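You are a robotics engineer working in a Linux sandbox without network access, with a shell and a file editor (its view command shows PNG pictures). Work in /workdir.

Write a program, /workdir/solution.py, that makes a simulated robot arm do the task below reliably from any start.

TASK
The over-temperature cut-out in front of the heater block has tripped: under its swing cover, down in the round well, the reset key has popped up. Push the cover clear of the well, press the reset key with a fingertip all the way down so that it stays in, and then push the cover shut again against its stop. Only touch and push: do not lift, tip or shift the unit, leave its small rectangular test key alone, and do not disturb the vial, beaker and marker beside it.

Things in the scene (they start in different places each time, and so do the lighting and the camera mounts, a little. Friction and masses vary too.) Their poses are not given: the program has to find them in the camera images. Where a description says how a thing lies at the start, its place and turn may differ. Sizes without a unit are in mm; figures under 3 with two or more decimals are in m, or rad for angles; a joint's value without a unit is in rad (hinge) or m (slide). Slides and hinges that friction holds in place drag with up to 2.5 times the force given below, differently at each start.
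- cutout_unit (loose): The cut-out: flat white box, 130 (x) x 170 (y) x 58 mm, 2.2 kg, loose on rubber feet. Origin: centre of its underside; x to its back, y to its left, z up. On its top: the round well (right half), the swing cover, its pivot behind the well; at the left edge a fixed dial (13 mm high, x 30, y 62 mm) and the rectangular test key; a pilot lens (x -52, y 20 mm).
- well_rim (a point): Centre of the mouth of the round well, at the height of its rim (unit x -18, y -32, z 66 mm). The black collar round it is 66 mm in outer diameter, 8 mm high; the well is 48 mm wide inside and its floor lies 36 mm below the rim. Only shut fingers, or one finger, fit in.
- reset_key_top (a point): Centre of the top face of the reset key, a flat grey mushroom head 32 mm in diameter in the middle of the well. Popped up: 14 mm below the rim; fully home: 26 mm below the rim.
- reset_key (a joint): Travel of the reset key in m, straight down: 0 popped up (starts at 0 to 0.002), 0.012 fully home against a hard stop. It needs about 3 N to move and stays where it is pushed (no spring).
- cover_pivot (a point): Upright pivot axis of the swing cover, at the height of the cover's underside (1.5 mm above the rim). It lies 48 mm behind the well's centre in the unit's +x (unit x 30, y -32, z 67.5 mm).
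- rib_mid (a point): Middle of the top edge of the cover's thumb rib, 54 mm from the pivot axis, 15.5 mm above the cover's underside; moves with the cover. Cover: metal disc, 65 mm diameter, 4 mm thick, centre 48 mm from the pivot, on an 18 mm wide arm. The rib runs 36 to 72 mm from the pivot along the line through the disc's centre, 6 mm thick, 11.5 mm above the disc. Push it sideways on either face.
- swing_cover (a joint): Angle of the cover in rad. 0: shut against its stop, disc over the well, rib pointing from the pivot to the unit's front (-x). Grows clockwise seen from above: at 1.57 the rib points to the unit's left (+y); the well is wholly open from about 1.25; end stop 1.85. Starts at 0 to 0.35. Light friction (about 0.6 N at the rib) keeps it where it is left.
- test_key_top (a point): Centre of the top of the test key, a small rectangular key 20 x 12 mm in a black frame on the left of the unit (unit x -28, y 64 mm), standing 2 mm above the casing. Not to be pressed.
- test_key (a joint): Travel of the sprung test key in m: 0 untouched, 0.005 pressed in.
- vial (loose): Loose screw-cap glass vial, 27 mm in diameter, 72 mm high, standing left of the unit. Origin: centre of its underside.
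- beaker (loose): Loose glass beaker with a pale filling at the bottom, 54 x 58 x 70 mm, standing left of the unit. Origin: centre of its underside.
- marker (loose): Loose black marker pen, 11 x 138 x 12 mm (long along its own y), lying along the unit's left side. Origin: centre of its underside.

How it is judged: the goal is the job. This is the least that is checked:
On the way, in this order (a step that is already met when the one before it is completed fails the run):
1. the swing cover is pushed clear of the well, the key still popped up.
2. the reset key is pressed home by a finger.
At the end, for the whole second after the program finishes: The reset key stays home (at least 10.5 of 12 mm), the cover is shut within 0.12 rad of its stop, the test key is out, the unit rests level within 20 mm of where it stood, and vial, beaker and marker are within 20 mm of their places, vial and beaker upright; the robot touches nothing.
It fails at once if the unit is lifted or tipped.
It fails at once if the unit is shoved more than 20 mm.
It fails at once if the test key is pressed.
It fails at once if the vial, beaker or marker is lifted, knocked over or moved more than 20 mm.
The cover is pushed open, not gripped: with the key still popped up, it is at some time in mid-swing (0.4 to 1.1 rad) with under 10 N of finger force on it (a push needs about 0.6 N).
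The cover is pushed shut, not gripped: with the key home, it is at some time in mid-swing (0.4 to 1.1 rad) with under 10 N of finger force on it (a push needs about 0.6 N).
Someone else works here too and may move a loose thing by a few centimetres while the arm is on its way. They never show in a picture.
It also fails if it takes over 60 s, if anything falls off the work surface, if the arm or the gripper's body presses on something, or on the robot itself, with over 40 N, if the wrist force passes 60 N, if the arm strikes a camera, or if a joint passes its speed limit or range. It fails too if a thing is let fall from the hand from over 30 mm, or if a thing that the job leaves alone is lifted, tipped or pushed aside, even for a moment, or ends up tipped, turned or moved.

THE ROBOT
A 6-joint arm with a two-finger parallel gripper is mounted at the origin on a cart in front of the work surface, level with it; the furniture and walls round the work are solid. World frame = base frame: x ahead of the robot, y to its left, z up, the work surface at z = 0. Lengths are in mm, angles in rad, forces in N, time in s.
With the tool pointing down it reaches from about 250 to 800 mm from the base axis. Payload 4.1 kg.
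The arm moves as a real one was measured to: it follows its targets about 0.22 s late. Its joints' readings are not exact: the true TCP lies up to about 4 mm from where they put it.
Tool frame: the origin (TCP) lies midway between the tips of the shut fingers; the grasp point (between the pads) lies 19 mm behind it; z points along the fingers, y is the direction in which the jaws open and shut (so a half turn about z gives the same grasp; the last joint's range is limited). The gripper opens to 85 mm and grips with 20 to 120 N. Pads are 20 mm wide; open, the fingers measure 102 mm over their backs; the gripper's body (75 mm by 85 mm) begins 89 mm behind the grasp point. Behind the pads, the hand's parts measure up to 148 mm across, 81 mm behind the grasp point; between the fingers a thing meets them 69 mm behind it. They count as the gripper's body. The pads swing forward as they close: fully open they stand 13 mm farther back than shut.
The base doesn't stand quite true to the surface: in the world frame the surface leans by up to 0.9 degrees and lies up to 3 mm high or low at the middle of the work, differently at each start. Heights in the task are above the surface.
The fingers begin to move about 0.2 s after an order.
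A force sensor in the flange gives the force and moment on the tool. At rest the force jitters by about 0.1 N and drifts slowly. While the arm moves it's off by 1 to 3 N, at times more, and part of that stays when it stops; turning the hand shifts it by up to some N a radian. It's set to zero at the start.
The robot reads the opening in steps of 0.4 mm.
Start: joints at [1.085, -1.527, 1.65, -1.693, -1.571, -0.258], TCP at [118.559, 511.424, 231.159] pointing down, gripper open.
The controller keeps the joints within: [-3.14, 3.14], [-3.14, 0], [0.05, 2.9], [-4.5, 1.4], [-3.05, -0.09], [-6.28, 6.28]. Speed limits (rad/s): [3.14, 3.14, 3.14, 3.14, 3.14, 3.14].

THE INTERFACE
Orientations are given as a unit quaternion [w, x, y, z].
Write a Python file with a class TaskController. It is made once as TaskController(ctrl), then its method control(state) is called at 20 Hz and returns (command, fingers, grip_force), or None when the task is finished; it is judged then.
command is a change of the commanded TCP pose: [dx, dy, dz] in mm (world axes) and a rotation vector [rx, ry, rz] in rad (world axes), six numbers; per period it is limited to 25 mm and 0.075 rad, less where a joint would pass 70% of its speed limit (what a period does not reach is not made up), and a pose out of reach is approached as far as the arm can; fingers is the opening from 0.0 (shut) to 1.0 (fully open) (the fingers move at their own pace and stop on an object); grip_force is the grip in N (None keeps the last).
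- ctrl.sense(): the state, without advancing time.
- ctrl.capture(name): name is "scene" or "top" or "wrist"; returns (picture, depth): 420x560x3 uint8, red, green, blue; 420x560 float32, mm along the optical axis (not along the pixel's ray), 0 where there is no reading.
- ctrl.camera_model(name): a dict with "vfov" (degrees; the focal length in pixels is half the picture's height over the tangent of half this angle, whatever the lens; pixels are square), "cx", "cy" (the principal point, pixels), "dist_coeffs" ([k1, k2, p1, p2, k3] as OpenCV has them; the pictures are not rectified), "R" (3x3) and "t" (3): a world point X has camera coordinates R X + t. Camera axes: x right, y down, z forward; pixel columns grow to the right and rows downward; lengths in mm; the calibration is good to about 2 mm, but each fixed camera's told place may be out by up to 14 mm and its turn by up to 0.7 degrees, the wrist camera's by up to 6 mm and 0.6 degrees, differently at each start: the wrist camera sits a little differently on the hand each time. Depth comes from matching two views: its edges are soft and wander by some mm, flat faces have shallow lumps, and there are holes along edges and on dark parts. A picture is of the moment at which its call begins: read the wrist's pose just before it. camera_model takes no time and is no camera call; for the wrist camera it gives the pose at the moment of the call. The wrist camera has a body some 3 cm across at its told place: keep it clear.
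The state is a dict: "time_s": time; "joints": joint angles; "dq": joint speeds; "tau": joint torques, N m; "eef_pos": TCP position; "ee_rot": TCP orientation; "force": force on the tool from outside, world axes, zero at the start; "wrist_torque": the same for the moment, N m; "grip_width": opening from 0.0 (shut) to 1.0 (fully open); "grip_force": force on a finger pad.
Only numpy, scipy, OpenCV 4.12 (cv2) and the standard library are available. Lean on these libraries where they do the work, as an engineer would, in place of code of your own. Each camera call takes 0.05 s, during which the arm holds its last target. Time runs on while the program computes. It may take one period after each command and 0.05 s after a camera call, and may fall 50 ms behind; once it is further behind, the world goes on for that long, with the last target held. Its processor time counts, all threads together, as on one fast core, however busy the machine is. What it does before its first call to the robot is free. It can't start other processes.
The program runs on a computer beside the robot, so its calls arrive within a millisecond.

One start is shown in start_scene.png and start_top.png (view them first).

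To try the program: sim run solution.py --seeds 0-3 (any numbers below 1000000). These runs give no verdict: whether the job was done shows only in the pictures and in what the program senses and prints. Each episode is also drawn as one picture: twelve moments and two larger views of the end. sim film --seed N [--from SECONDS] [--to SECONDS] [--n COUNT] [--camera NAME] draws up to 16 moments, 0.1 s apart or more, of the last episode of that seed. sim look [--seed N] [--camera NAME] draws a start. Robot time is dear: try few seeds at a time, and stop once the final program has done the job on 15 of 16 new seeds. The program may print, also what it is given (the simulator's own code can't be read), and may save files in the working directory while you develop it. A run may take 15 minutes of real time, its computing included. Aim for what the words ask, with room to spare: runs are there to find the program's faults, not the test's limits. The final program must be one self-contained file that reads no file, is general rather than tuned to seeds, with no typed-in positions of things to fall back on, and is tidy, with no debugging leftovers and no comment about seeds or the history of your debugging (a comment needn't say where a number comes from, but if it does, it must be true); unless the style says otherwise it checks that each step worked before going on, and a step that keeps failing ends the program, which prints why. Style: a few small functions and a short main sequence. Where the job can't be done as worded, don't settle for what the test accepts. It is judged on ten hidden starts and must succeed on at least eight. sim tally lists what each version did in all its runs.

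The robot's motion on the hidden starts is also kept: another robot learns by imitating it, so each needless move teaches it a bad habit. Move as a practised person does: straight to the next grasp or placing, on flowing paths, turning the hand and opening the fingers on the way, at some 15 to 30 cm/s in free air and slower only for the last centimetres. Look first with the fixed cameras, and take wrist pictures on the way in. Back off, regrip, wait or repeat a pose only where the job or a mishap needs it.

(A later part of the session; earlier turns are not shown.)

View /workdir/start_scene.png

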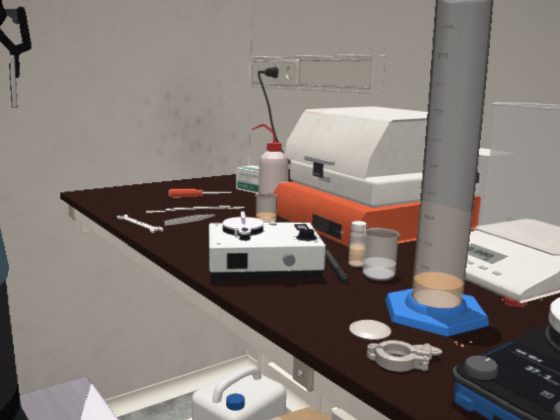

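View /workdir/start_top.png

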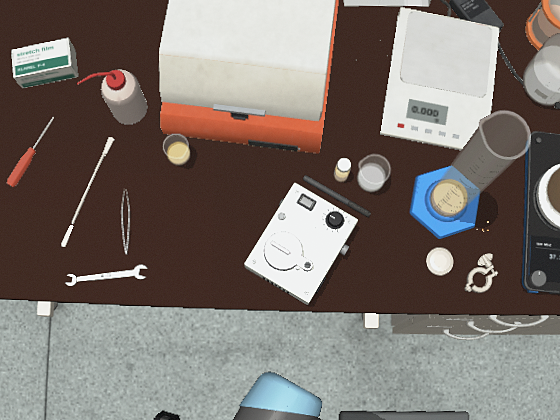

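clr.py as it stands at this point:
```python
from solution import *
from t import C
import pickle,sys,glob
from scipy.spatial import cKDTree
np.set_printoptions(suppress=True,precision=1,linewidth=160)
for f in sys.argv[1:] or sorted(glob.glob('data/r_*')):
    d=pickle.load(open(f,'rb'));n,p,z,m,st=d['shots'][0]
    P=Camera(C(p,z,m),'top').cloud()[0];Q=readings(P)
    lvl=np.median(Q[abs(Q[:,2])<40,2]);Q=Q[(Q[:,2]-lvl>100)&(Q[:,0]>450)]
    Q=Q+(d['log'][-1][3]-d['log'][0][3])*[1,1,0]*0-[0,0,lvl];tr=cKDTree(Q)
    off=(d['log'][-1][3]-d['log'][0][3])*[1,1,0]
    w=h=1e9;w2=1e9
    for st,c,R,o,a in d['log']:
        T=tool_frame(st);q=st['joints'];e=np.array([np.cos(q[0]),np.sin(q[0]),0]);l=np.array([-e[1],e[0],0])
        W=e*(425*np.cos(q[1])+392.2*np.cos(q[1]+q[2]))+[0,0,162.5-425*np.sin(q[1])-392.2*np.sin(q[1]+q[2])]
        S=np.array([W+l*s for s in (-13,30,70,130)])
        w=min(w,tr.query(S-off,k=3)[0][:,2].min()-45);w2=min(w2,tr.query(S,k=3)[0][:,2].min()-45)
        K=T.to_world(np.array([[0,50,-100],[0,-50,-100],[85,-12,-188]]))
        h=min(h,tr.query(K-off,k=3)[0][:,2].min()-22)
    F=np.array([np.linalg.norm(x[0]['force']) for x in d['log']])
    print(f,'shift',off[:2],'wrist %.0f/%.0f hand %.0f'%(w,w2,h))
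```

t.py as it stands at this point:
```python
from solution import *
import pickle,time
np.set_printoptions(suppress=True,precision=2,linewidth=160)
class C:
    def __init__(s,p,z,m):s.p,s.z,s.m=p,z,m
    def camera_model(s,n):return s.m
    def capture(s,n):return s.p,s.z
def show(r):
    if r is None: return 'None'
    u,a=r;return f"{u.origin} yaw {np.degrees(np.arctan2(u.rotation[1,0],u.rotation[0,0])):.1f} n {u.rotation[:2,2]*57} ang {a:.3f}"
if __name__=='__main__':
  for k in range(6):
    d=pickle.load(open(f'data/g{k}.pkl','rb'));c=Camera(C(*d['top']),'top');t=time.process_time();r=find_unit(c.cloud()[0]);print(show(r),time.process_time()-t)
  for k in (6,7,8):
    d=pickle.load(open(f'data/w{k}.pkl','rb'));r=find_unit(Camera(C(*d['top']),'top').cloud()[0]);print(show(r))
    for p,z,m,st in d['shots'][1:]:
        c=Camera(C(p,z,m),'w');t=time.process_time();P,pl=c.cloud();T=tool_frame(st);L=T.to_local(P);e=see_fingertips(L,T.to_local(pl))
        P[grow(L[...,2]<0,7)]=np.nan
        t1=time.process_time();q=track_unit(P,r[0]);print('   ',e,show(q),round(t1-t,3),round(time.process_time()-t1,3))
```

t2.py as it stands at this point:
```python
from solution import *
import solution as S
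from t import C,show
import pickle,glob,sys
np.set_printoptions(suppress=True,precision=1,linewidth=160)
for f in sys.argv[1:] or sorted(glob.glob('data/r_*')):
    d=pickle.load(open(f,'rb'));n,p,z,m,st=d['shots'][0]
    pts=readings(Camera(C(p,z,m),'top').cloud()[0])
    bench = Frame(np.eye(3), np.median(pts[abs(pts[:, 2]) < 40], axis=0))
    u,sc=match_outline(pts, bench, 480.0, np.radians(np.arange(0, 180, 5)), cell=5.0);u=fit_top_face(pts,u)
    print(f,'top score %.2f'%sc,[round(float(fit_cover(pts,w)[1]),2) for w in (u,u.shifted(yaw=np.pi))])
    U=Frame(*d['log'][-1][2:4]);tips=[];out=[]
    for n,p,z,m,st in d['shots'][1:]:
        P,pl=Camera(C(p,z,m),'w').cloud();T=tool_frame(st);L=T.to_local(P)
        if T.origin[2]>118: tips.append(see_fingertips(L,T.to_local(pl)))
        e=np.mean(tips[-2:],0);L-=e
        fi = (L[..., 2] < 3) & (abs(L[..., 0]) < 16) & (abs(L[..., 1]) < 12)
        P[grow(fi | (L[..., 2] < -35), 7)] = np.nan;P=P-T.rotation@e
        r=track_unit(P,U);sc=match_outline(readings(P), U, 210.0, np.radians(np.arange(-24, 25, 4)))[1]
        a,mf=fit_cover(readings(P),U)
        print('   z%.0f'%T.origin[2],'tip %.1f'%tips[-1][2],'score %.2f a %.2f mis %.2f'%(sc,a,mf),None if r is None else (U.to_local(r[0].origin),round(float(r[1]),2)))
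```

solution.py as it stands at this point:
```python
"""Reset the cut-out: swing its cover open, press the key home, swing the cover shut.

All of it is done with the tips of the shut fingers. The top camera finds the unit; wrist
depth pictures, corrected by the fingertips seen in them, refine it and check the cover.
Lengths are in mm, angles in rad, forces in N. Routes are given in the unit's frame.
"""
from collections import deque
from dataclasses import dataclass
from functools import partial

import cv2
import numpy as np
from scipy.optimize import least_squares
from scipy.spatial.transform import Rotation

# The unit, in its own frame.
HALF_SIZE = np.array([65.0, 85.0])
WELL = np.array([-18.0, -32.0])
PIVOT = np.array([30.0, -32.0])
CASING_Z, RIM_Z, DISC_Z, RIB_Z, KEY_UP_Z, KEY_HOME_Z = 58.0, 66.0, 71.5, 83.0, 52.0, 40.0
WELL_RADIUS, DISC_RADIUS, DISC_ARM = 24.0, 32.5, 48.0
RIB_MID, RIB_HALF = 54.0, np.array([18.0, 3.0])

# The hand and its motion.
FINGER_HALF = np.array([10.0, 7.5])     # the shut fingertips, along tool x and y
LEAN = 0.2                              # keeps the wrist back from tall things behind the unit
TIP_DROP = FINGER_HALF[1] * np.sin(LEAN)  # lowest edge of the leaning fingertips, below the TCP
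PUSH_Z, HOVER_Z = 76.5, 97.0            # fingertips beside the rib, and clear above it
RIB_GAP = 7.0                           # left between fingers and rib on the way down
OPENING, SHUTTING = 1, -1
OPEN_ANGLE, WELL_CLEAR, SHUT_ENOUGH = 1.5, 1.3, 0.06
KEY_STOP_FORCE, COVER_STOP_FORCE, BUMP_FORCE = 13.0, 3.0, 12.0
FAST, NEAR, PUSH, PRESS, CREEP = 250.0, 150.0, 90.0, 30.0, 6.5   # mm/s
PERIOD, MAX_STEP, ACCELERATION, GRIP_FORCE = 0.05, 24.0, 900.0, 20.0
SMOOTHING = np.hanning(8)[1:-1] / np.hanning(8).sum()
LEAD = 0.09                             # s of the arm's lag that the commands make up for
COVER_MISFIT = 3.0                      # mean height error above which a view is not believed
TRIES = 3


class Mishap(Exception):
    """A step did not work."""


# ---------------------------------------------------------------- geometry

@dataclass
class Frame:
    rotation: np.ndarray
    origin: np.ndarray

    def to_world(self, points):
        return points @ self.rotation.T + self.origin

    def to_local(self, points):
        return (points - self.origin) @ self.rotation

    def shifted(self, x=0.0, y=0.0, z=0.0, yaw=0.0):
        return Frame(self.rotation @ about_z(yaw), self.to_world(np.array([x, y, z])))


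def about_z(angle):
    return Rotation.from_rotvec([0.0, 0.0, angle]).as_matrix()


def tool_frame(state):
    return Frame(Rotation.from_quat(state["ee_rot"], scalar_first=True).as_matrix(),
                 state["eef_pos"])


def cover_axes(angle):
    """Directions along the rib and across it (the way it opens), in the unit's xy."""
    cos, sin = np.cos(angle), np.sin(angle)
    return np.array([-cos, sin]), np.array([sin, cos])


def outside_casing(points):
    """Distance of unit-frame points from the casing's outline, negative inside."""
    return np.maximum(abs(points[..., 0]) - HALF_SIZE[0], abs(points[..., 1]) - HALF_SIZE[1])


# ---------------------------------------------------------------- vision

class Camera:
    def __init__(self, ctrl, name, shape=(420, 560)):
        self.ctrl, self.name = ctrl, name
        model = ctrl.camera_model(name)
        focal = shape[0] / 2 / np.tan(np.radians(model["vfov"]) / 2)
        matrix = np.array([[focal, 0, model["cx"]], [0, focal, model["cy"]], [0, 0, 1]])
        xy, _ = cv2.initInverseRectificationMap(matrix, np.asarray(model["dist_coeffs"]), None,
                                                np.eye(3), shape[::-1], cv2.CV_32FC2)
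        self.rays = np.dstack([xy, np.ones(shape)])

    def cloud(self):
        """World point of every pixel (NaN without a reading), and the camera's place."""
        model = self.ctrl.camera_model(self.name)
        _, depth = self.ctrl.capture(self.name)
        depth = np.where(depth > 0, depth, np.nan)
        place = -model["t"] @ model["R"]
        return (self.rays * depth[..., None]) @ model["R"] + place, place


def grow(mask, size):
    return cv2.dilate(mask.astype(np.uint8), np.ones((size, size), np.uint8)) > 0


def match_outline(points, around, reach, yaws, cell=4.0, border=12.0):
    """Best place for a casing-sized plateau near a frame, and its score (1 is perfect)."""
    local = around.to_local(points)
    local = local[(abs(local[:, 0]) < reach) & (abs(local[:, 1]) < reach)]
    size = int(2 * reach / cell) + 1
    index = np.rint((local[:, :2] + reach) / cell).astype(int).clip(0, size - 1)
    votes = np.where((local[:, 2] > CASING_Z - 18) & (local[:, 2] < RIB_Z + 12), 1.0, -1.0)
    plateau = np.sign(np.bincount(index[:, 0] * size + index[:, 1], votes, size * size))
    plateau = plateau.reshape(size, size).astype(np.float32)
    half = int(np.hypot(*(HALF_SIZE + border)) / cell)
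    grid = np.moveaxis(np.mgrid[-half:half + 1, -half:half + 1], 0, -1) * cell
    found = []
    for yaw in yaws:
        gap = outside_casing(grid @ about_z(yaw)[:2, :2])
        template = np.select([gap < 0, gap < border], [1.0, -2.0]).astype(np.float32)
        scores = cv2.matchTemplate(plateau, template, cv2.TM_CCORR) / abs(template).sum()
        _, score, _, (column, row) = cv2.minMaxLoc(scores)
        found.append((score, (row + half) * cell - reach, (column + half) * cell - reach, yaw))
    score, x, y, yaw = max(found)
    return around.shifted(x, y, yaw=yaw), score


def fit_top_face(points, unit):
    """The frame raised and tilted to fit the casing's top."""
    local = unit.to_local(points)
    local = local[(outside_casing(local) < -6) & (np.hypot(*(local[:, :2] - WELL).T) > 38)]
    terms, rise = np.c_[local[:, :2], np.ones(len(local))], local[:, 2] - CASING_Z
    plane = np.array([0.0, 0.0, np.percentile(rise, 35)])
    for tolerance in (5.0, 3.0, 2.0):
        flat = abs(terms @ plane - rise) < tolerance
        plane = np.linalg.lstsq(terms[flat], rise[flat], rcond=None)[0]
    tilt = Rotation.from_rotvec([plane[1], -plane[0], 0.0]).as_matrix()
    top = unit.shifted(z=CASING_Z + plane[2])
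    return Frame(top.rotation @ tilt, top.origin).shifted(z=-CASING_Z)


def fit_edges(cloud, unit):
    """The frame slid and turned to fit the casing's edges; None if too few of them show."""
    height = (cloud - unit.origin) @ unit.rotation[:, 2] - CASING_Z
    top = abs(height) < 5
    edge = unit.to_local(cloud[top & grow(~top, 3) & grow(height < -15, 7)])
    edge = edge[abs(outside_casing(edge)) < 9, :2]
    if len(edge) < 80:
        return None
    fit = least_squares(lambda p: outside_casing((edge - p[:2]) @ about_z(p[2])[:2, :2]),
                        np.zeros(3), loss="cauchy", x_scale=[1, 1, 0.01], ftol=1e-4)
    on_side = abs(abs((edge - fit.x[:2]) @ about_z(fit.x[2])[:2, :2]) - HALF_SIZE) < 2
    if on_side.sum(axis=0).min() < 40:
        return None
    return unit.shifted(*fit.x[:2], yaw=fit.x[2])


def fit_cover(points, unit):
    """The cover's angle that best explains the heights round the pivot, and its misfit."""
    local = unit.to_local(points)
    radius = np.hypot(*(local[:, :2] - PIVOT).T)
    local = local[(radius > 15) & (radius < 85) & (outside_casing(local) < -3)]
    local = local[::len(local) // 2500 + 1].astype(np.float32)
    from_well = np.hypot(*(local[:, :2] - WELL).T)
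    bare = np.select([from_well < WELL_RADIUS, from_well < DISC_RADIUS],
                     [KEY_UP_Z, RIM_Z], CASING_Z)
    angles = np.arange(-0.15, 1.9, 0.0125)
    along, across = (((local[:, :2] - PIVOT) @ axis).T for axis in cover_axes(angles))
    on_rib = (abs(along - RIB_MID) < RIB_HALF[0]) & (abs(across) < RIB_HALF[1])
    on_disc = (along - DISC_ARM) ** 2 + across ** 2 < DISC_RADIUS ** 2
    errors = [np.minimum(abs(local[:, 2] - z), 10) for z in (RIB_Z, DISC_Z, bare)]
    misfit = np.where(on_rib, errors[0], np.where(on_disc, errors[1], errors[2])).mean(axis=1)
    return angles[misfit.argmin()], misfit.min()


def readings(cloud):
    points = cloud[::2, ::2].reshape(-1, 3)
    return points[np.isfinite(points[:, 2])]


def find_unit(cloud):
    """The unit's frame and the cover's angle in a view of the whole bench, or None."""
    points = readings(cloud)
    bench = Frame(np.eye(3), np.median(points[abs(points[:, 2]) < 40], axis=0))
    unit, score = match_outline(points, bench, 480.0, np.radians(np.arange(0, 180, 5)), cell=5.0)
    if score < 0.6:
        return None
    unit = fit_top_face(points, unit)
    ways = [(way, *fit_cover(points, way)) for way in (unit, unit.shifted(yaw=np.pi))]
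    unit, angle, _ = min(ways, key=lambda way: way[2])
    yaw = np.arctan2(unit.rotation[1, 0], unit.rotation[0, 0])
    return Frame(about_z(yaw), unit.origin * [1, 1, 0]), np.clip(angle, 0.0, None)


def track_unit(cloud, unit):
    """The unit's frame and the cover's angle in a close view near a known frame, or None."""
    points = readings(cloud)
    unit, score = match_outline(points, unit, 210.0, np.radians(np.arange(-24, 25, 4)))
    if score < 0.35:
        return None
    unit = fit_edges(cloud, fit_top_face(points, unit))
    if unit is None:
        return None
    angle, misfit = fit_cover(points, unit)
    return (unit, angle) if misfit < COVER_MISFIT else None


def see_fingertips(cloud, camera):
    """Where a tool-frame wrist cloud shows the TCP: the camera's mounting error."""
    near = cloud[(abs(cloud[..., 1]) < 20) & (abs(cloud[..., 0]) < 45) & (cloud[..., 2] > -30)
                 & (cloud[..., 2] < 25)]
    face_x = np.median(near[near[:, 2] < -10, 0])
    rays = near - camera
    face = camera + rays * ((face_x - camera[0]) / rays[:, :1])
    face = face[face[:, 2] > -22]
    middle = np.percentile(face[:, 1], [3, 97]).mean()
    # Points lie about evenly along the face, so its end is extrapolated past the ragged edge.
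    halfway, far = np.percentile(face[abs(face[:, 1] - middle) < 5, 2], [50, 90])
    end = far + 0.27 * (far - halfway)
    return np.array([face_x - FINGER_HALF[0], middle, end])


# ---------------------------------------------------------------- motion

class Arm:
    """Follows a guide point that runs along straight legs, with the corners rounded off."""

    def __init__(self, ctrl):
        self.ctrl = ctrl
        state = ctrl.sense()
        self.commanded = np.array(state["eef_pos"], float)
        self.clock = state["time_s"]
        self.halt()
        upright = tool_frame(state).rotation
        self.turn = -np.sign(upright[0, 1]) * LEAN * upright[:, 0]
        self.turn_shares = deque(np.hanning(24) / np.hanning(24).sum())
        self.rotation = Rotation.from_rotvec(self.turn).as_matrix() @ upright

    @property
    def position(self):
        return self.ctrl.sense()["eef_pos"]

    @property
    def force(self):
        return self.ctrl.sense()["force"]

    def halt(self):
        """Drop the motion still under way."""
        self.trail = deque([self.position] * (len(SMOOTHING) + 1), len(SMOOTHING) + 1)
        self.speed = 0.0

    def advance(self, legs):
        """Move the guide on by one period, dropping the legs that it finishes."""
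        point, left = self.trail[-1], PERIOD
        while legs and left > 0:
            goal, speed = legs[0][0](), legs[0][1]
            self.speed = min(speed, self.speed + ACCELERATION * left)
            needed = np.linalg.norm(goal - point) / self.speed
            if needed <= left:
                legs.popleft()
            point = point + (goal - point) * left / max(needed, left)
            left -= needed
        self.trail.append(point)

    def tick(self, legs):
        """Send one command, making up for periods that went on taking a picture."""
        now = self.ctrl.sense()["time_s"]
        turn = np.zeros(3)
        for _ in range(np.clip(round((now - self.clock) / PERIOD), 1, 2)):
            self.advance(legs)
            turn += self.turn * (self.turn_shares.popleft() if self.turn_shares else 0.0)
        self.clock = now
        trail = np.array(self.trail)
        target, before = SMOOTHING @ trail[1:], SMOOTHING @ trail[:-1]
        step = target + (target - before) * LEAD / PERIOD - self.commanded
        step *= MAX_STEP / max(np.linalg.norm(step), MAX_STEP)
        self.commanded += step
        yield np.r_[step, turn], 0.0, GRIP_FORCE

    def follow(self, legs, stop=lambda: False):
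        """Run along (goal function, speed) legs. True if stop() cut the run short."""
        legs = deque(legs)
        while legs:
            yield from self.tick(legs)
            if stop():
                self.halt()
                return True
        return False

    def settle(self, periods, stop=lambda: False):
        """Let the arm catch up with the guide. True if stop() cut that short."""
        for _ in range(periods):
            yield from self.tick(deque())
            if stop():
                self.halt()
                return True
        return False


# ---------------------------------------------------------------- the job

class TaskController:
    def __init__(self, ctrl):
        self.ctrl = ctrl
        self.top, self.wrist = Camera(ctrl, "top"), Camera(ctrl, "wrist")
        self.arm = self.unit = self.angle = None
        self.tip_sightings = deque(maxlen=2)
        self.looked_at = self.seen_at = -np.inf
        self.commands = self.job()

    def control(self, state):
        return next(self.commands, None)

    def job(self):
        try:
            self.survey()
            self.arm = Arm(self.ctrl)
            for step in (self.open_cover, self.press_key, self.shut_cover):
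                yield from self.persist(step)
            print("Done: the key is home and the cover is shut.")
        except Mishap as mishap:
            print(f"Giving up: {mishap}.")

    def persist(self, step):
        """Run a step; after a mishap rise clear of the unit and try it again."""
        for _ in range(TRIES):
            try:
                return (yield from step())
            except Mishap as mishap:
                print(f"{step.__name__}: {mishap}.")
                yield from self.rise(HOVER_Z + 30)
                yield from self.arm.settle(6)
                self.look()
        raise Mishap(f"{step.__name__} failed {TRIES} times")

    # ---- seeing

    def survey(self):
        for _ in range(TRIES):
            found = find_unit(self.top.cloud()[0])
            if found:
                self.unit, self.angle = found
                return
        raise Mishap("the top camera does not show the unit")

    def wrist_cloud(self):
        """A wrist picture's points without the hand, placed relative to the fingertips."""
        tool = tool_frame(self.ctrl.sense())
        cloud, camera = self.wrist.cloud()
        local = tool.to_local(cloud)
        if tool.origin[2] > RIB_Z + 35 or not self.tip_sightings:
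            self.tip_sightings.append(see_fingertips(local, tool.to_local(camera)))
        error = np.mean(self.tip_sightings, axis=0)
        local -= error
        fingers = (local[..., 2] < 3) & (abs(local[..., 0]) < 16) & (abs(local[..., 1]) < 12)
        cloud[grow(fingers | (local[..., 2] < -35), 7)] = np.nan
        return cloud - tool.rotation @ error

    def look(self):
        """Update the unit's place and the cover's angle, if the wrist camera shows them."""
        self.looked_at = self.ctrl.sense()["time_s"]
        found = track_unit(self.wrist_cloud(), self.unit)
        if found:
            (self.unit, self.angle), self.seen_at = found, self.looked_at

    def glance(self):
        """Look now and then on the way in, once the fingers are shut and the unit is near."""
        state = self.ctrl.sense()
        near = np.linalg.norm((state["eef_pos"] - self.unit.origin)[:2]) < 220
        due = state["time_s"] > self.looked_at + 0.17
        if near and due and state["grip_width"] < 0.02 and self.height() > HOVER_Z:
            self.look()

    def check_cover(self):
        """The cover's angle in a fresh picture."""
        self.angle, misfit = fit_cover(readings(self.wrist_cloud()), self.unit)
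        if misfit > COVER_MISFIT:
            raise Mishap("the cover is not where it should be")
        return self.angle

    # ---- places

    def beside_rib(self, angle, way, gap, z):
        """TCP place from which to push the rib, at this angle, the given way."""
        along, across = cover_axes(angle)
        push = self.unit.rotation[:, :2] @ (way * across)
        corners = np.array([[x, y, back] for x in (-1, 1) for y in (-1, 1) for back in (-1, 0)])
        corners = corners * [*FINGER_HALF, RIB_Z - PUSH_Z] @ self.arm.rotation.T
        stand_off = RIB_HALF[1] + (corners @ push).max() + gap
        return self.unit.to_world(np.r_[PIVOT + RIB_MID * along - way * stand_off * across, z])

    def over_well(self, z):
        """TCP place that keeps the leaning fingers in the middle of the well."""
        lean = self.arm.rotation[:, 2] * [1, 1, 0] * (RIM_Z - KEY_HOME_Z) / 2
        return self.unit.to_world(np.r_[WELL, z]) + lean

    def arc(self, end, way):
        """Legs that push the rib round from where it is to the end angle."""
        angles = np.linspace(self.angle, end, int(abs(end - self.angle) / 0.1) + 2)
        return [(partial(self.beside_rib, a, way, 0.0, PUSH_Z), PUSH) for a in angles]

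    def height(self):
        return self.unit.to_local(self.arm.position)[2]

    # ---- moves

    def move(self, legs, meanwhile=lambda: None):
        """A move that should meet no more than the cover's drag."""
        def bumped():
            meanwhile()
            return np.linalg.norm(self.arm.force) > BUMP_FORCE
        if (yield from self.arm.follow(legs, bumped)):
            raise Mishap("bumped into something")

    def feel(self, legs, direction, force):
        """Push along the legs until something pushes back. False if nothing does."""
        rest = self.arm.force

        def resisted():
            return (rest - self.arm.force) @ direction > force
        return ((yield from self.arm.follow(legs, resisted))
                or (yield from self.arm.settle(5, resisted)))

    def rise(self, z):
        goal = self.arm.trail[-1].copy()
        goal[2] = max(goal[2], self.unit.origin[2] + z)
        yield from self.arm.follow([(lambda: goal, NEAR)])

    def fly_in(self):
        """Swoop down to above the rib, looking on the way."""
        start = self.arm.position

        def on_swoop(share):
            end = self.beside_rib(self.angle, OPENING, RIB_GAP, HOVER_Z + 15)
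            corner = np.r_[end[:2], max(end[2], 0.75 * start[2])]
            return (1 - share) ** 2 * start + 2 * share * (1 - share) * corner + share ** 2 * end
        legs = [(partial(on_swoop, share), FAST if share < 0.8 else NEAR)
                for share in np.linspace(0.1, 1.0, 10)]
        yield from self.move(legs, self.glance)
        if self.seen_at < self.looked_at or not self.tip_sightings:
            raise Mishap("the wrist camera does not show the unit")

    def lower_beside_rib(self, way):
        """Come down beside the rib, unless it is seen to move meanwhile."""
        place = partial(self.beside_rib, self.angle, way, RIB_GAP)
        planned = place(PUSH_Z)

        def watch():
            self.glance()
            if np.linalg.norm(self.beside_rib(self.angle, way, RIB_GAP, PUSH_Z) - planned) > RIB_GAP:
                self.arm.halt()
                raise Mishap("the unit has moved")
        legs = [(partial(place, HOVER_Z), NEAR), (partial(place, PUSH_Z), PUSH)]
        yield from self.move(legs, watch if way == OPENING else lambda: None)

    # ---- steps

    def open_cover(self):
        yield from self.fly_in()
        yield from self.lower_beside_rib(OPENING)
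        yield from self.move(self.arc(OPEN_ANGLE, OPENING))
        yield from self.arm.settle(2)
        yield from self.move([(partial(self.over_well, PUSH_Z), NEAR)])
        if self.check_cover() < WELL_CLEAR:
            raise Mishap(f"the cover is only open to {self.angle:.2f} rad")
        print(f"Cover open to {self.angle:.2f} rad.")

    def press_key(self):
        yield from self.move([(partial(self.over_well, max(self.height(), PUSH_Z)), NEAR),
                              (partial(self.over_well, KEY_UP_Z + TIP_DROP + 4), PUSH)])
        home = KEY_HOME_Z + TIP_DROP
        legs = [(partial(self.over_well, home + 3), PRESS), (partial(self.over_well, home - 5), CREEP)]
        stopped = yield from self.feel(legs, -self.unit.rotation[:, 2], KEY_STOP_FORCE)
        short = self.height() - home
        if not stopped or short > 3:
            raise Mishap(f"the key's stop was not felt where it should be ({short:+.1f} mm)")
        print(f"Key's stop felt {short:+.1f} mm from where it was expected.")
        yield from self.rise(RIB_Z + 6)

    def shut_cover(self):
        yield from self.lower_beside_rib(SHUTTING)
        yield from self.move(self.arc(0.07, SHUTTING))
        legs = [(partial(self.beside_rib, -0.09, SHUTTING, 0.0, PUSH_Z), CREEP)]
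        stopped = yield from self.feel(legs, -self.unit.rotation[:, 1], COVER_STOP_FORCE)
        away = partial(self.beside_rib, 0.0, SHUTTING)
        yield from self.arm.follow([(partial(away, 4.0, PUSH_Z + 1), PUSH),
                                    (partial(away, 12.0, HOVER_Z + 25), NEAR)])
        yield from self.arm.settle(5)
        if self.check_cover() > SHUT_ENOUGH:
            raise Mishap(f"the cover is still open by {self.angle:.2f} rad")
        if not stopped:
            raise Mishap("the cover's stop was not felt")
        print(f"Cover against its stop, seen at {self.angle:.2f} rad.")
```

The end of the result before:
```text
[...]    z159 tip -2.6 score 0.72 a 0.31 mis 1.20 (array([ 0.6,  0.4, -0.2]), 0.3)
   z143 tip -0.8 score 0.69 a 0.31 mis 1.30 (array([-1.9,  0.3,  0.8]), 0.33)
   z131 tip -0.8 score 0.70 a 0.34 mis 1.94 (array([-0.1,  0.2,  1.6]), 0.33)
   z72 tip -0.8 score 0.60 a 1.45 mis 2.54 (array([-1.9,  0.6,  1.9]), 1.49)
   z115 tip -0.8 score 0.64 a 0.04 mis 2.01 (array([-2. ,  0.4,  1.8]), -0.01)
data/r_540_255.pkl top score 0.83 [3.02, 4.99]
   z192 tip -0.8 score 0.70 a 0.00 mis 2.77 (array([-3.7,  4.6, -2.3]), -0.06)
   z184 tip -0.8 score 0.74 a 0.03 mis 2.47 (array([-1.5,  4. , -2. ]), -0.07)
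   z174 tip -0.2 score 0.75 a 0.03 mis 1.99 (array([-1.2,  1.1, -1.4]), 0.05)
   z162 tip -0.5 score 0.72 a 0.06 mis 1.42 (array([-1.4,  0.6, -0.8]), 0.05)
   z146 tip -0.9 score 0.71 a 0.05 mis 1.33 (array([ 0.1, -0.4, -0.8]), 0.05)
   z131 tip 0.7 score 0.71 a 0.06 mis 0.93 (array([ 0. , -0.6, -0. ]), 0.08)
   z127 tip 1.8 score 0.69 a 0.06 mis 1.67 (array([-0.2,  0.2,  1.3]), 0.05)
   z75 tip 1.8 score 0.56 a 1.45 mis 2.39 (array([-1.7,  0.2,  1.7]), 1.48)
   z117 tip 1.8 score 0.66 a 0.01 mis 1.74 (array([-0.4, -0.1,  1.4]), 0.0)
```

```bash
cd /workdir; python3 - <<'E'
s=open('solution.py').read()
def rep(a,b):
    global s
    assert s.count(a)==1,a
    s=s.replace(a,b)
rep("def fit_cover(points, unit):","def fit_cover(points, unit, least=-0.15, most=1.9):")
rep("np.arange(-0.15, 1.9, 0.0125)","np.arange(least, most, 0.0125)")
rep("ways = [(way, *fit_cover(points, way)) for","ways = [(way, *fit_cover(points, way, *START_ANGLES)) for")
rep("np.clip(angle, 0.0, None)","angle")
rep("\n\n# The hand","\nSTART_ANGLES = (0.0, 0.35)\n\n# The hand")
rep("""        self.angle, misfit = fit_cover(readings(self.wrist_cloud()), self.unit)
""","""        points = readings(self.wrist_cloud())
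        self.angle, misfit = fit_cover(points, fit_top_face(points, self.unit))
""")
rep("COVER_MISFIT = 3.0 ","COVER_MISFIT = 3.2 ")
open('solution.py','w').write(s)
E
sed -i 's/fit_cover(pts,w)\[1\]/fit_cover(pts,w,0,.35)[1]/; s/a,mf=fit_cover(readings(P),U)/a,mf=fit_cover(readings(P),fit_top_face(readings(P),U))/' t2.py; python3 t2.py | grep -E "top|z7"
cat solution.py devtail.py > dev.py; mkdir -p old; mv data/r_* old;  sim run dev.py --seeds 100-107 2>&1 | cut -c1-150; python3 clr.py
```

```text
data/r_479_211.pkl top score 0.79 [3.32, 6.32]
   z75 tip 2.3 score 0.58 a 1.45 mis 1.29 (array([-1.6, -0.3,  1.4]), 1.49)
data/r_512_263.pkl top score 0.83 [6.6, 3.8]
   z74 tip -1.4 score 0.62 a 1.46 mis 1.91 (array([ 0.9, -0.1,  0.7]), 1.43)
data/r_516_333.pkl top score 0.85 [6.67, 2.91]
   z74 tip -2.7 score 0.55 a 1.41 mis 2.14 (array([-0.6,  0.5,  0.5]), 1.44)
data/r_523_418.pkl top score 0.82 [6.31, 3.21]
   z76 tip -3.2 score 0.62 a 1.46 mis 1.83 (array([0.4, 0.4, 0.4]), 1.46)
data/r_530_296.pkl top score 0.80 [3.02, 6.26]
   z71 tip -4.5 score 0.59 a 1.46 mis 1.59 (array([-0. ,  0.6,  2. ]), 1.46)
data/r_537_297.pkl top score 0.87 [3.29, 5.92]
   z72 tip -0.8 score 0.60 a 1.45 mis 1.37 (array([-1.9,  0.6,  1.9]), 1.49)
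data/r_540_255.pkl top score 0.83 [3.02, 6.34]
   z75 tip 1.8 score 0.56 a 1.45 mis 1.46 (array([-1.7,  0.2,  1.7]), 1.48)
seed 100: ran (10.76 s, 0.11 s of it while the program computed)
  peaks (forces smoothed over 0.04 s; joint_speed as a share of its limit): {'wrist_N': 21.06, 'joint_speed': 0.15}
  printed:
      look t=1.21 z=201 True [492.9 428.1  -1.1] yaw 172.6 a 0.34 tip [-3.6 -1.  -2.2]
      look t=1.41 z=192 True [492.4 428.6  -1.1] yaw 173.0 a 0.34 tip [-3.6 -0.5 -2. ]
      look t=1.61 z=181 True [492.7 428.8  -0.8] yaw 172.3 a 0.33 tip [-3.8 -0.8 -1.7]
      look t=1.81 z=167 True [493.6 429.   -0.6] yaw 172.2 a 0.33 tip [-3.7 -0.6 -1.7]
      look t=2.01 z=150 True [4.937e+02 4.295e+02 4.000e-01] yaw 172.5 a 0.34 tip [-3.9 -0.7  0.1]
      look t=2.21 z=133 True [495.2 429.4   1. ] yaw 172.7 a 0.35 tip [-3.7 -0.9 -0.6]
      look t=2.41 z=111 True [495.1 429.6   0.9] yaw 172.8 a 0.35 tip [-3.7 -0.9 -0.6]
    Cover open to 1.45 rad.
    Key's stop felt -1.3 mm from where it was expected.
    Cover against its stop, seen at 0.01 rad.
    Done: the key is home and the cover is shut.
    /workdir/data/r_489_407.pkl
seed 101: ran (10.81 s, 0.11 s of it while the program computed)
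  peaks (forces smoothed over 0.04 s; joint_speed as a share of its limit): {'wrist_N': 22.25, 'joint_speed': 0.13}
  printed:
      look t=1.41 z=192 True [510.7 366.   -5.1] yaw -158.8 a 0.16 tip [-2.4  0.7 -5.4]
      look t=1.61 z=181 True [512.3 367.4  -5. ] yaw -157.7 a 0.19 tip [-2.5  0.6 -5.4]
      look t=1.81 z=165 False [512.3 367.4  -5. ] yaw -157.7 a 0.19 tip [-2.4  0.7 -3.7]
      look t=2.01 z=148 True [509.7 365.1  -3.1] yaw -158.3 a 0.15 tip [-2.5  0.9 -3.8]
      look t=2.21 z=129 True [510.  364.7  -2.5] yaw -158.8 a 0.14 tip [-2.2  0.8 -2.9]
      look t=2.41 z=106 True [510.1 364.6  -2.5] yaw -158.6 a 0.14 tip [-2.2  0.8 -2.9]
    Cover open to 1.44 rad.
    Key's stop felt +0.5 mm from where it was expected.
    Cover against its stop, seen at 0.01 rad.
    Done: the key is home and the cover is shut.
    /workdir/data/r_519_359.pkl
seed 102: ran (10.81 s, 0.11 s of it while the program computed)
  peaks (forces smoothed over 0.04 s; joint_speed as a share of its limit): {'wrist_N': 18.93, 'joint_speed': 0.15}
  printed:
      look t=1.36 z=198 True [512.6 421.5  -0.9] yaw 164.3 a 0.29 tip [ 2.7 -0.8  3.3]
      look t=1.56 z=188 True [513.3 421.4  -2. ] yaw 165.2 a 0.29 tip [ 2.8 -0.9  1.1]
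      look t=1.76 z=176 True [514.  420.9  -2.4] yaw 165.0 a 0.29 tip [ 2.9 -0.9  2.9]
      look t=1.96 z=162 True [515.6 420.8  -0.7] yaw 165.1 a 0.33 tip [ 2.8 -0.8  4.4]
      look t=2.16 z=145 True [516.7 420.4  -1. ] yaw 165.0 a 0.33 tip [ 2.9 -0.9  2.4]
      look t=2.36 z=128 True [517.5 420.3  -1.1] yaw 165.0 a 0.34 tip [ 2.8 -1.   4.6]
      look t=2.56 z=105 True [516.9 420.7  -1.2] yaw 164.7 a 0.33 tip [ 2.8 -1.   4.6]
    Cover open to 1.45 rad.
    Key's stop felt +0.2 mm from where it was expected.
    Cover against its stop, seen at 0.00 rad.
    Done: the key is home and the cover is shut.
    /workdir/data/r_534_430.pkl
seed 103: ran (11.1 s, 0.1 s of it while the program computed)
  peaks (forces smoothed over 0.04 s; joint_speed as a share of its limit): {'wrist_N': 22.15, 'joint_speed': 0.17}
  printed:
      look t=1.65 z=191 True [554.1 259.9  -3.2] yaw 21.3 a 0.06 tip [-2.3  2.4 -1.2]
      look t=1.85 z=182 True [554.7 260.2  -3.9] yaw 21.2 a 0.06 tip [-2.4  2.3 -2.7]
      look t=2.05 z=173 True [554.9 260.4  -3.9] yaw 21.6 a 0.06 tip [-2.4  2.5 -1.1]
      look t=2.25 z=161 True [555.8 259.6  -3.2] yaw 21.4 a 0.08 tip [-2.3  2.4 -1.3]
      look t=2.45 z=147 True [554.2 258.5  -3.1] yaw 21.2 a 0.10 tip [-2.4  2.1 -1. ]
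      look t=2.65 z=132 True [556.9 259.3  -3. ] yaw 22.0 a 0.09 tip [-2.3  2.3 -1.2]
      look t=2.85 z=109 True [556.9 259.6  -3.1] yaw 21.7 a 0.09 tip [-2.3  2.3 -1.2]
    Cover open to 1.46 rad.
    Key's stop felt +0.3 mm from where it was expected.
    Cover against its stop, seen at -0.02 rad.
    Done: the key is home and the cover is shut.
    /workdir/data/r_561_282.pkl
seed 104: ran (10.48 s, 0.08 s of it while the program computed)
  peaks (forces smoothed over 0.04 s; joint_speed as a share of its limit): {'wrist_N': 22.53, 'joint_speed': 0.15}
  printed:
      look t=1.23 z=198 True [506.3 385.   -3.9] yaw 9.0 a 0.13 tip [-2.4 -1.3 -5.3]
      look t=1.43 z=188 True [505.8 385.   -4. ] yaw 9.0 a 0.11 tip [-2.6 -1.4 -5. ]
      look t=1.63 z=176 True [506.8 384.7  -3.8] yaw 8.9 a 0.14 tip [-2.7 -1.5 -5.1]
      look t=1.83 z=161 True [507.6 384.9  -3.3] yaw 8.8 a 0.11 tip [-2.4 -1.6 -4. ]
      look t=2.03 z=144 True [507.8 384.2  -2.6] yaw 8.7 a 0.14 tip [-2.6 -1.4 -3.6]
      look t=2.23 z=125 True [508.  384.6  -2. ] yaw 8.9 a 0.14 tip [-2.7 -1.4 -2.8]
      look t=2.43 z=102 True [507.7 385.1  -2. ] yaw 9.0 a 0.13 tip [-2.7 -1.4 -2.8]
    Cover open to 1.45 rad.
    Key's stop felt +1.4 mm from where it was expected.
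    Cover against its stop, seen at -0.01 rad.
    Done: the key is home and the cover is shut.
    /workdir/data/r_499_392.pkl
seed 105: ran (10.48 s, 0.08 s of it while the program computed)
  peaks (forces smoothed over 0.04 s; joint_speed as a share of its limit): {'wrist_N': 19.3, 'joint_speed': 0.15}
  printed:
      look t=1.38 z=193 True [508.9 370.8  -0.8] yaw 1.3 a 0.16 tip [ 1.   4.8 -2.9]
      look t=1.58 z=182 True [507.8 370.6   0. ] yaw 1.0 a 0.15 tip [ 1.1  5.1 -1.6]
      look t=1.78 z=167 True [5.085e+02 3.702e+02 4.000e-01] yaw 0.9 a 0.15 tip [ 1.   4.9 -2.4]
      look t=1.98 z=151 True [509.  369.6   0.7] yaw 0.9 a 0.18 tip [ 1.2  4.9 -1.8]
      look t=2.18 z=133 True [509.2 369.4   1.1] yaw 0.8 a 0.16 tip [ 1.1  4.8 -1.9]
      look t=2.38 z=112 True [509.8 369.8   1.2] yaw 1.3 a 0.16 tip [ 1.1  4.8 -1.9]
    Cover open to 1.48 rad.
    Key's stop felt +1.3 mm from where it was expected.
    Cover against its stop, seen at -0.01 rad.
    Done: the key is home and the cover is shut.
    /workdir/data/r_528_383.pkl
seed 106: ran (10.55 s, 0.1 s of it while the program computed)
  peaks (forces smoothed over 0.04 s; joint_speed as a share of its limit): {'wrist_N': 22.79, 'joint_speed': 0.14}
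  printed:
      look t=1.35 z=195 False [476.3 302.7  -0. ] yaw 175.0 a 0.34 tip [ 1.2  0.2 -6.4]
      look t=1.55 z=186 True [472.3 309.6  -5. ] yaw 175.6 a 0.25 tip [ 1.   0.1 -6.2]
      look t=1.75 z=173 True [472.3 309.1  -4.3] yaw 175.8 a 0.25 tip [ 0.9  0.1 -5.9]
      look t=1.95 z=158 True [473.1 308.6  -4.1] yaw 175.6 a 0.24 tip [ 1.2  0.2 -6.5]
      look t=2.15 z=140 True [473.7 308.5  -3.5] yaw 175.5 a 0.24 tip [ 1.1  0.2 -5. ]
      look t=2.35 z=121 True [474.3 308.6  -2.7] yaw 176.2 a 0.24 tip [ 1.   0.2 -5.2]
      look t=2.55 z=96 True [474.8 308.7  -2.7] yaw 175.0 a 0.25 tip [ 1.   0.2 -5.2]
    Cover open to 1.45 rad.
    Key's stop felt +1.4 mm from where it was expected.
    Cover against its stop, seen at -0.01 rad.
    Done: the key is home and the cover is shut.
    /workdir/data/r_476_302.pkl
seed 107: ran (10.78 s, 0.08 s of it while the program computed)
  peaks (forces smoothed over 0.04 s; joint_speed as a share of its limit): {'wrist_N': 20.64, 'joint_speed': 0.14}
  printed:
      look t=1.28 z=197 True [504.5 434.4  -4.2] yaw -174.9 a 0.10 tip [0.  1.7 1.3]
      look t=1.48 z=187 True [505.1 434.2  -3.7] yaw -174.7 a 0.13 tip [0.1 1.4 1.3]
      look t=1.68 z=174 True [505.8 434.1  -3.9] yaw -175.3 a 0.13 tip [-0.   1.4 -0.1]
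      look t=1.88 z=159 True [506.2 433.7  -3.1] yaw -175.4 a 0.11 tip [-0.1  1.3  1.8]
      look t=2.08 z=141 True [505.8 433.1  -1.3] yaw -175.8 a 0.10 tip [0.1 1.3 2.8]
      look t=2.28 z=122 True [ 5.066e+02  4.327e+02 -3.000e-01] yaw -175.3 a 0.11 tip [-0.   1.3  3.1]
      look t=2.48 z=98 True [ 5.065e+02  4.327e+02 -1.000e-01] yaw -174.8 a 0.11 tip [-0.   1.3  3.1]
    Cover open to 1.44 rad.
    Key's stop felt -0.3 mm from where it was expected.
    Cover against its stop, seen at 0.01 rad.
    Done: the key is home and the cover is shut.
    /workdir/data/r_512_417.pkl
seed 100 drawn, picture: /workdir/pics/film_24_100.png
seed 101 drawn, picture: /workdir/pics/film_24_101.png
seed 102 drawn, picture: /workdir/pics/film_24_102.png
seed 103 drawn, picture: /workdir/pics/film_24_103.png
seed 104 drawn, picture: /workdir/pics/film_24_104.png
seed 105 drawn, picture: /workdir/pics/film_24_105.png
seed 106 drawn, picture: /workdir/pics/film_24_106.png
seed 107 drawn, picture: /workdir/pics/film_24_107.png
8 run
data/r_476_302.pkl shift [-1.5  6.1] wrist 116/120 hand 131
data/r_489_407.pkl shift [ 6.  22.4] wrist 159/174 hand 117
data/r_499_392.pkl shift [ 7.9 -7.3] wrist 131/120 hand 94
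data/r_512_417.pkl shift [-6.5 14.9] wrist 151/167 hand 106
data/r_519_359.pkl shift [-9.7  5. ] wrist 103/114 hand 102
data/r_528_383.pkl shift [-18.9 -14.1] wrist 115/116 hand 85
data/r_534_430.pkl shift [-18. -10.] wrist 152/152 hand 86
data/r_561_282.pkl shift [ -5.1 -22.8] wrist 45/35 hand 50
```

```bash
cd /workdir; cat > t3.py <<'E'
from solution import *
from t import C,show
import pickle,glob,sys
np.set_printoptions(suppress=True,precision=1,linewidth=160)
ims=[]
for f,i in (('data/r_519_359.pkl',3),('data/r_476_302.pkl',1)):
    d=pickle.load(open(f,'rb'));n,p,z,m,st=d['shots'][i]
    U=[Frame(*l[2:4]) for l in d['log'] if l[0]['time_s']<st['time_s']-.01][-1]
    P,pl=Camera(C(p,z,m),'w').cloud();T=tool_frame(st);L=T.to_local(P);e=see_fingertips(L,T.to_local(pl));L-=e
    fi = (L[..., 2] < 3) & (abs(L[..., 0]) < 16) & (abs(L[..., 1]) < 12)
    P[grow(fi | (L[..., 2] < -35), 7)] = np.nan;P=P-T.rotation@e
    pts=readings(P);u,sc=match_outline(pts, U, 210.0, np.radians(np.arange(-24, 25, 4)));u=fit_top_face(pts,u);print(sc,show((u,0)))
    h=u.to_local(P)[...,2]-58;top=abs(h)<5;ed=top & grow(~top, 3) & grow(h < -15, 7)
    u2=fit_edges(P,u);print(u2 and (show((u2,0)),fit_cover(pts,u2)))
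    im=p[...,::-1].copy();im[ed]=(0,0,255);im[np.isnan(h)]=(255,0,0);ims.append(im)
cv2.imwrite('pics/a.png',np.hstack(ims))
E
python3 t3.py
```

View /workdir/pics/a.png

```text
0.6263004541397095 [525.9 370.8  -3.1] yaw -157.7 n [-0.7  0.7] ang 0.000
None
0.7057844400405884 [474.5 305.3  -5.6] yaw 175.0 n [-0.1 -0.5] ang 0.000
('[471.2 310.   -5.5] yaw 176.5 n [-0.1 -0.5] ang 0.000', (np.float64(0.25000000000000033), np.float64(3.3106670717857396)))
```

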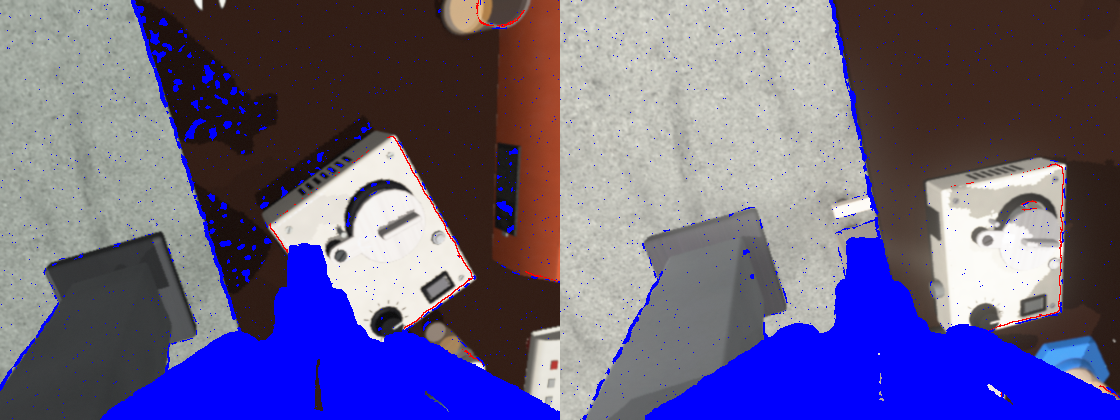

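```bash
cd /workdir; python3 - <<'E'
s=open('solution.py').read()
def rep(a,b):
    global s
    assert s.count(a)==1,a
    s=s.replace(a,b)
rep("def match_outline(points, around,","def match_outline(points, camera, around,")
rep("""    local = around.to_local(points)
    local = local[(abs(local[:, 0]) < reach) & (abs(local[:, 1]) < reach)]
""","""    local, camera = around.to_local(points), around.to_local(camera)
    low = local[:, 2] < CASING_Z - 15
    # A low point shows that there is no casing where its ray crosses the casing's height.
    rays = local[low] - camera
    local[low, :2] = camera[:2] + rays[:, :2] * (CASING_Z - camera[2]) / rays[:, 2:]
    votes = np.where(low | (local[:, 2] > RIB_Z + 12), -1.0, 1.0)
    within = (abs(local[:, 0]) < reach) & (abs(local[:, 1]) < reach)
""")
rep("""    index = np.rint((local[:, :2] + reach) / cell).astype(int).clip(0, size - 1)
    votes = np.where((local[:, 2] > CASING_Z - 18) & (local[:, 2] < RIB_Z + 12), 1.0, -1.0)
""","""    index = np.rint((local[within, :2] + reach) / cell).astype(int).clip(0, size - 1)
""")
rep("index[:, 1], votes, size","index[:, 1], votes[within], size")
rep("grow(height < -15, 7)","grow(height < -8, 7)")
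rep("def find_unit(cloud):","def find_unit(cloud, camera):")
rep("    unit, score = match_outline(points, bench, 480.0, np.radians(np.arange(0, 180, 5)), cell=5.0)","    yaws = np.radians(np.arange(0, 180, 5))\n    unit, score = match_outline(points, camera, bench, 480.0, yaws, cell=5.0)")
rep("def track_unit(cloud, unit):","def track_unit(cloud, camera, unit):")
rep("match_outline(points, unit, 210.0","match_outline(points, camera, unit, 210.0")
rep("find_unit(self.top.cloud()[0])","find_unit(*self.top.cloud())")
rep("return cloud - tool.rotation @ error","return cloud - tool.rotation @ error, camera - tool.rotation @ error")
rep("track_unit(self.wrist_cloud(), self.unit)","track_unit(*self.wrist_cloud(), self.unit)")
rep("readings(self.wrist_cloud())","readings(self.wrist_cloud()[0])")
rep('"""A wrist picture\'s points without the hand, placed relative to the fingertips."""','"""A wrist picture\'s points (less the hand) and camera place, trued to the fingertips."""')
open('solution.py','w').write(s)
E
cat > t2.py <<'E'
from solution import *
from t import C,show
import pickle,glob,sys,time
np.set_printoptions(suppress=True,precision=1,linewidth=200)
rng=np.random.default_rng(0);nn=bad=0;E=[]
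for f in sorted(glob.glob('data/r_*')+glob.glob('old/r_*')):
    d=pickle.load(open(f,'rb'));n,p,z,m,st=d['shots'][0]
    P,pl=Camera(C(p,z,m),'top').cloud();pts=readings(P)
    bench = Frame(np.eye(3), np.median(pts[abs(pts[:, 2]) < 40], axis=0))
    u,sc=match_outline(pts,pl, bench, 480.0, np.radians(np.arange(0, 180, 5)), cell=5.0);u=fit_top_face(pts,u)
    U=Frame(*d['log'][-1][2:4]);r=find_unit(P,pl)
    print(f,'top score %.2f'%sc,[round(float(fit_cover(pts,w,0,.35)[1]),2) for w in (u,u.shifted(yaw=np.pi))],U.to_local(r[0].origin),round(r[0].rotation[:,0]@U.rotation[:,0],3))
    tips=[];out=[]
    for n,p,z,m,st in d['shots'][1:]:
        P,pl=Camera(C(p,z,m),'w').cloud();T=tool_frame(st);L=T.to_local(P)
        if T.origin[2]>118: tips.append(see_fingertips(L,T.to_local(pl)))
        e=np.mean(tips[-2:],0);L-=e
        fi = (L[..., 2] < 3) & (abs(L[..., 0]) < 16) & (abs(L[..., 1]) < 12)
        P[grow(fi | (L[..., 2] < -35), 7)] = np.nan;P=P-T.rotation@e;pl=pl-T.rotation@e
        o=''
        for k in range(4):
            V=U.shifted(*rng.uniform(-50,50,2),z=rng.uniform(-7,7),yaw=rng.uniform(-.3,.3))
            t=time.process_time();r=track_unit(P,pl,V);t=time.process_time()-t;nn+=1
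            if r is None: bad+=1;o+='N'
            else:
                er=np.linalg.norm(U.to_local(r[0].to_world(np.r_[WELL,70]))[:2]-WELL);o+='%d'%min(9,round(er));E.append((T.origin[2],er,t))
        out.append('z%.0f:%s'%(T.origin[2],o))
    print('    ',*out)
E=np.array(E);print(nn,bad,np.percentile(E[E[:,0]<135,1],[50,95,100]),E[:,2].max()*1000)
E
OPENBLAS_NUM_THREADS=1 python3 t2.py
```

```text
data/r_476_302.pkl top score 0.88 [3.87, 6.74] [-2.   5.9  2.7] 1.0
     z198:1121 z188:1111 z177:2222 z162:0000 z145:1121 z127:1111 z103:1111 z74:0000 z116:1111
data/r_489_407.pkl top score 0.87 [4.02, 6.69] [ 7.7 23.3 -1. ] 0.999
     z203:2222 z195:1111 z184:1111 z171:1111 z155:0000 z138:0000 z117:0000 z78:1111 z119:1111
data/r_499_392.pkl top score 0.89 [3.14, 6.5] [-11.    9.3   1.9] 1.0
     z200:1111 z191:0000 z180:1111 z166:0000 z148:1111 z131:1111 z108:0000 z75:2222 z116:0000
data/r_512_417.pkl top score 0.86 [6.31, 3.19] [-0.6 14.9  0.1] 1.0
     z199:1111 z190:1111 z178:1111 z163:1111 z146:0000 z128:1111 z104:1111 z77:0000 z118:0000
data/r_519_359.pkl top score 0.89 [6.1, 3.71] [-2.7  6.6  2.4] 0.998
     z195:2222 z185:1233 z170:1111 z153:0000 z134:0000 z112:0000 z74:0000 z116:1111
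data/r_528_383.pkl top score 0.87 [3.01, 6.92] [14.4 18.5 -1.1] 1.0
     z195:1111 z185:1111 z171:1111 z155:1111 z138:1111 z118:0000 z78:1111 z120:0000
data/r_534_430.pkl top score 0.91 [3.54, 6.66] [-10.5 -13.3   1.1] 1.0
     z200:1113 z192:1313 z179:1111 z166:1111 z149:0000 z134:1111 z111:0000 z76:1111 z117:1111
data/r_561_282.pkl top score 0.90 [2.9, 6.22] [ 8.7 21.   3.1] 1.0
     z193:2222 z185:2222 z176:2222 z165:1111 z151:3333 z136:0000 z116:0000 z73:2222 z116:2222
old/r_479_211.pkl top score 0.87 [3.09, 6.35] [-11.5  -1.    1.9] 0.999
     z195:1111 z186:1111 z176:2212 z163:3333 z148:3333 z132:0002 z127:0000 z75:2222 z117:2222
old/r_512_263.pkl top score 0.84 [6.89, 3.73] [ 6.  14.7  2.5] 1.0
     z191:1111 z181:1111 z167:1111 z151:1111 z134:0000 z129:0000 z74:1111 z122:0000 z116:0000
old/r_516_333.pkl top score 0.92 [6.55, 3.07] [ 0.2 10.1  2.7] 1.0
     z194:2222 z184:1121 z168:1111 z150:1111 z137:0000 z74:1111 z116:1111
old/r_523_418.pkl top score 0.88 [6.6, 3.25] [ 9.  13.1  0.2] 0.999
     z194:1111 z183:0000 z168:1111 z149:1111 z136:1111 z76:0000 z125:0000 z119:0000
old/r_530_296.pkl top score 0.90 [2.98, 6.3] [0.8 7.4 5.9] 1.0
     z192:2222 z182:2222 z170:1111 z154:2222 z138:0000 z129:0000 z71:1111 z114:0000
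old/r_537_297.pkl top score 0.89 [3.26, 6.13] [-12.  -10.1   4.2] 1.0
     z194:1111 z185:0000 z173:0000 z159:1111 z143:2222 z131:0000 z72:2222 z115:2222
old/r_540_255.pkl top score 0.88 [3.02, 6.34] [2.6 3.7 1.9] 0.999
     z192:2222 z184:1111 z174:2222 z162:2222 z146:0000 z131:0000 z127:0000 z75:2222 z117:1111
512 0 [0.5 2.2 2.3] 30.47881200000191
```

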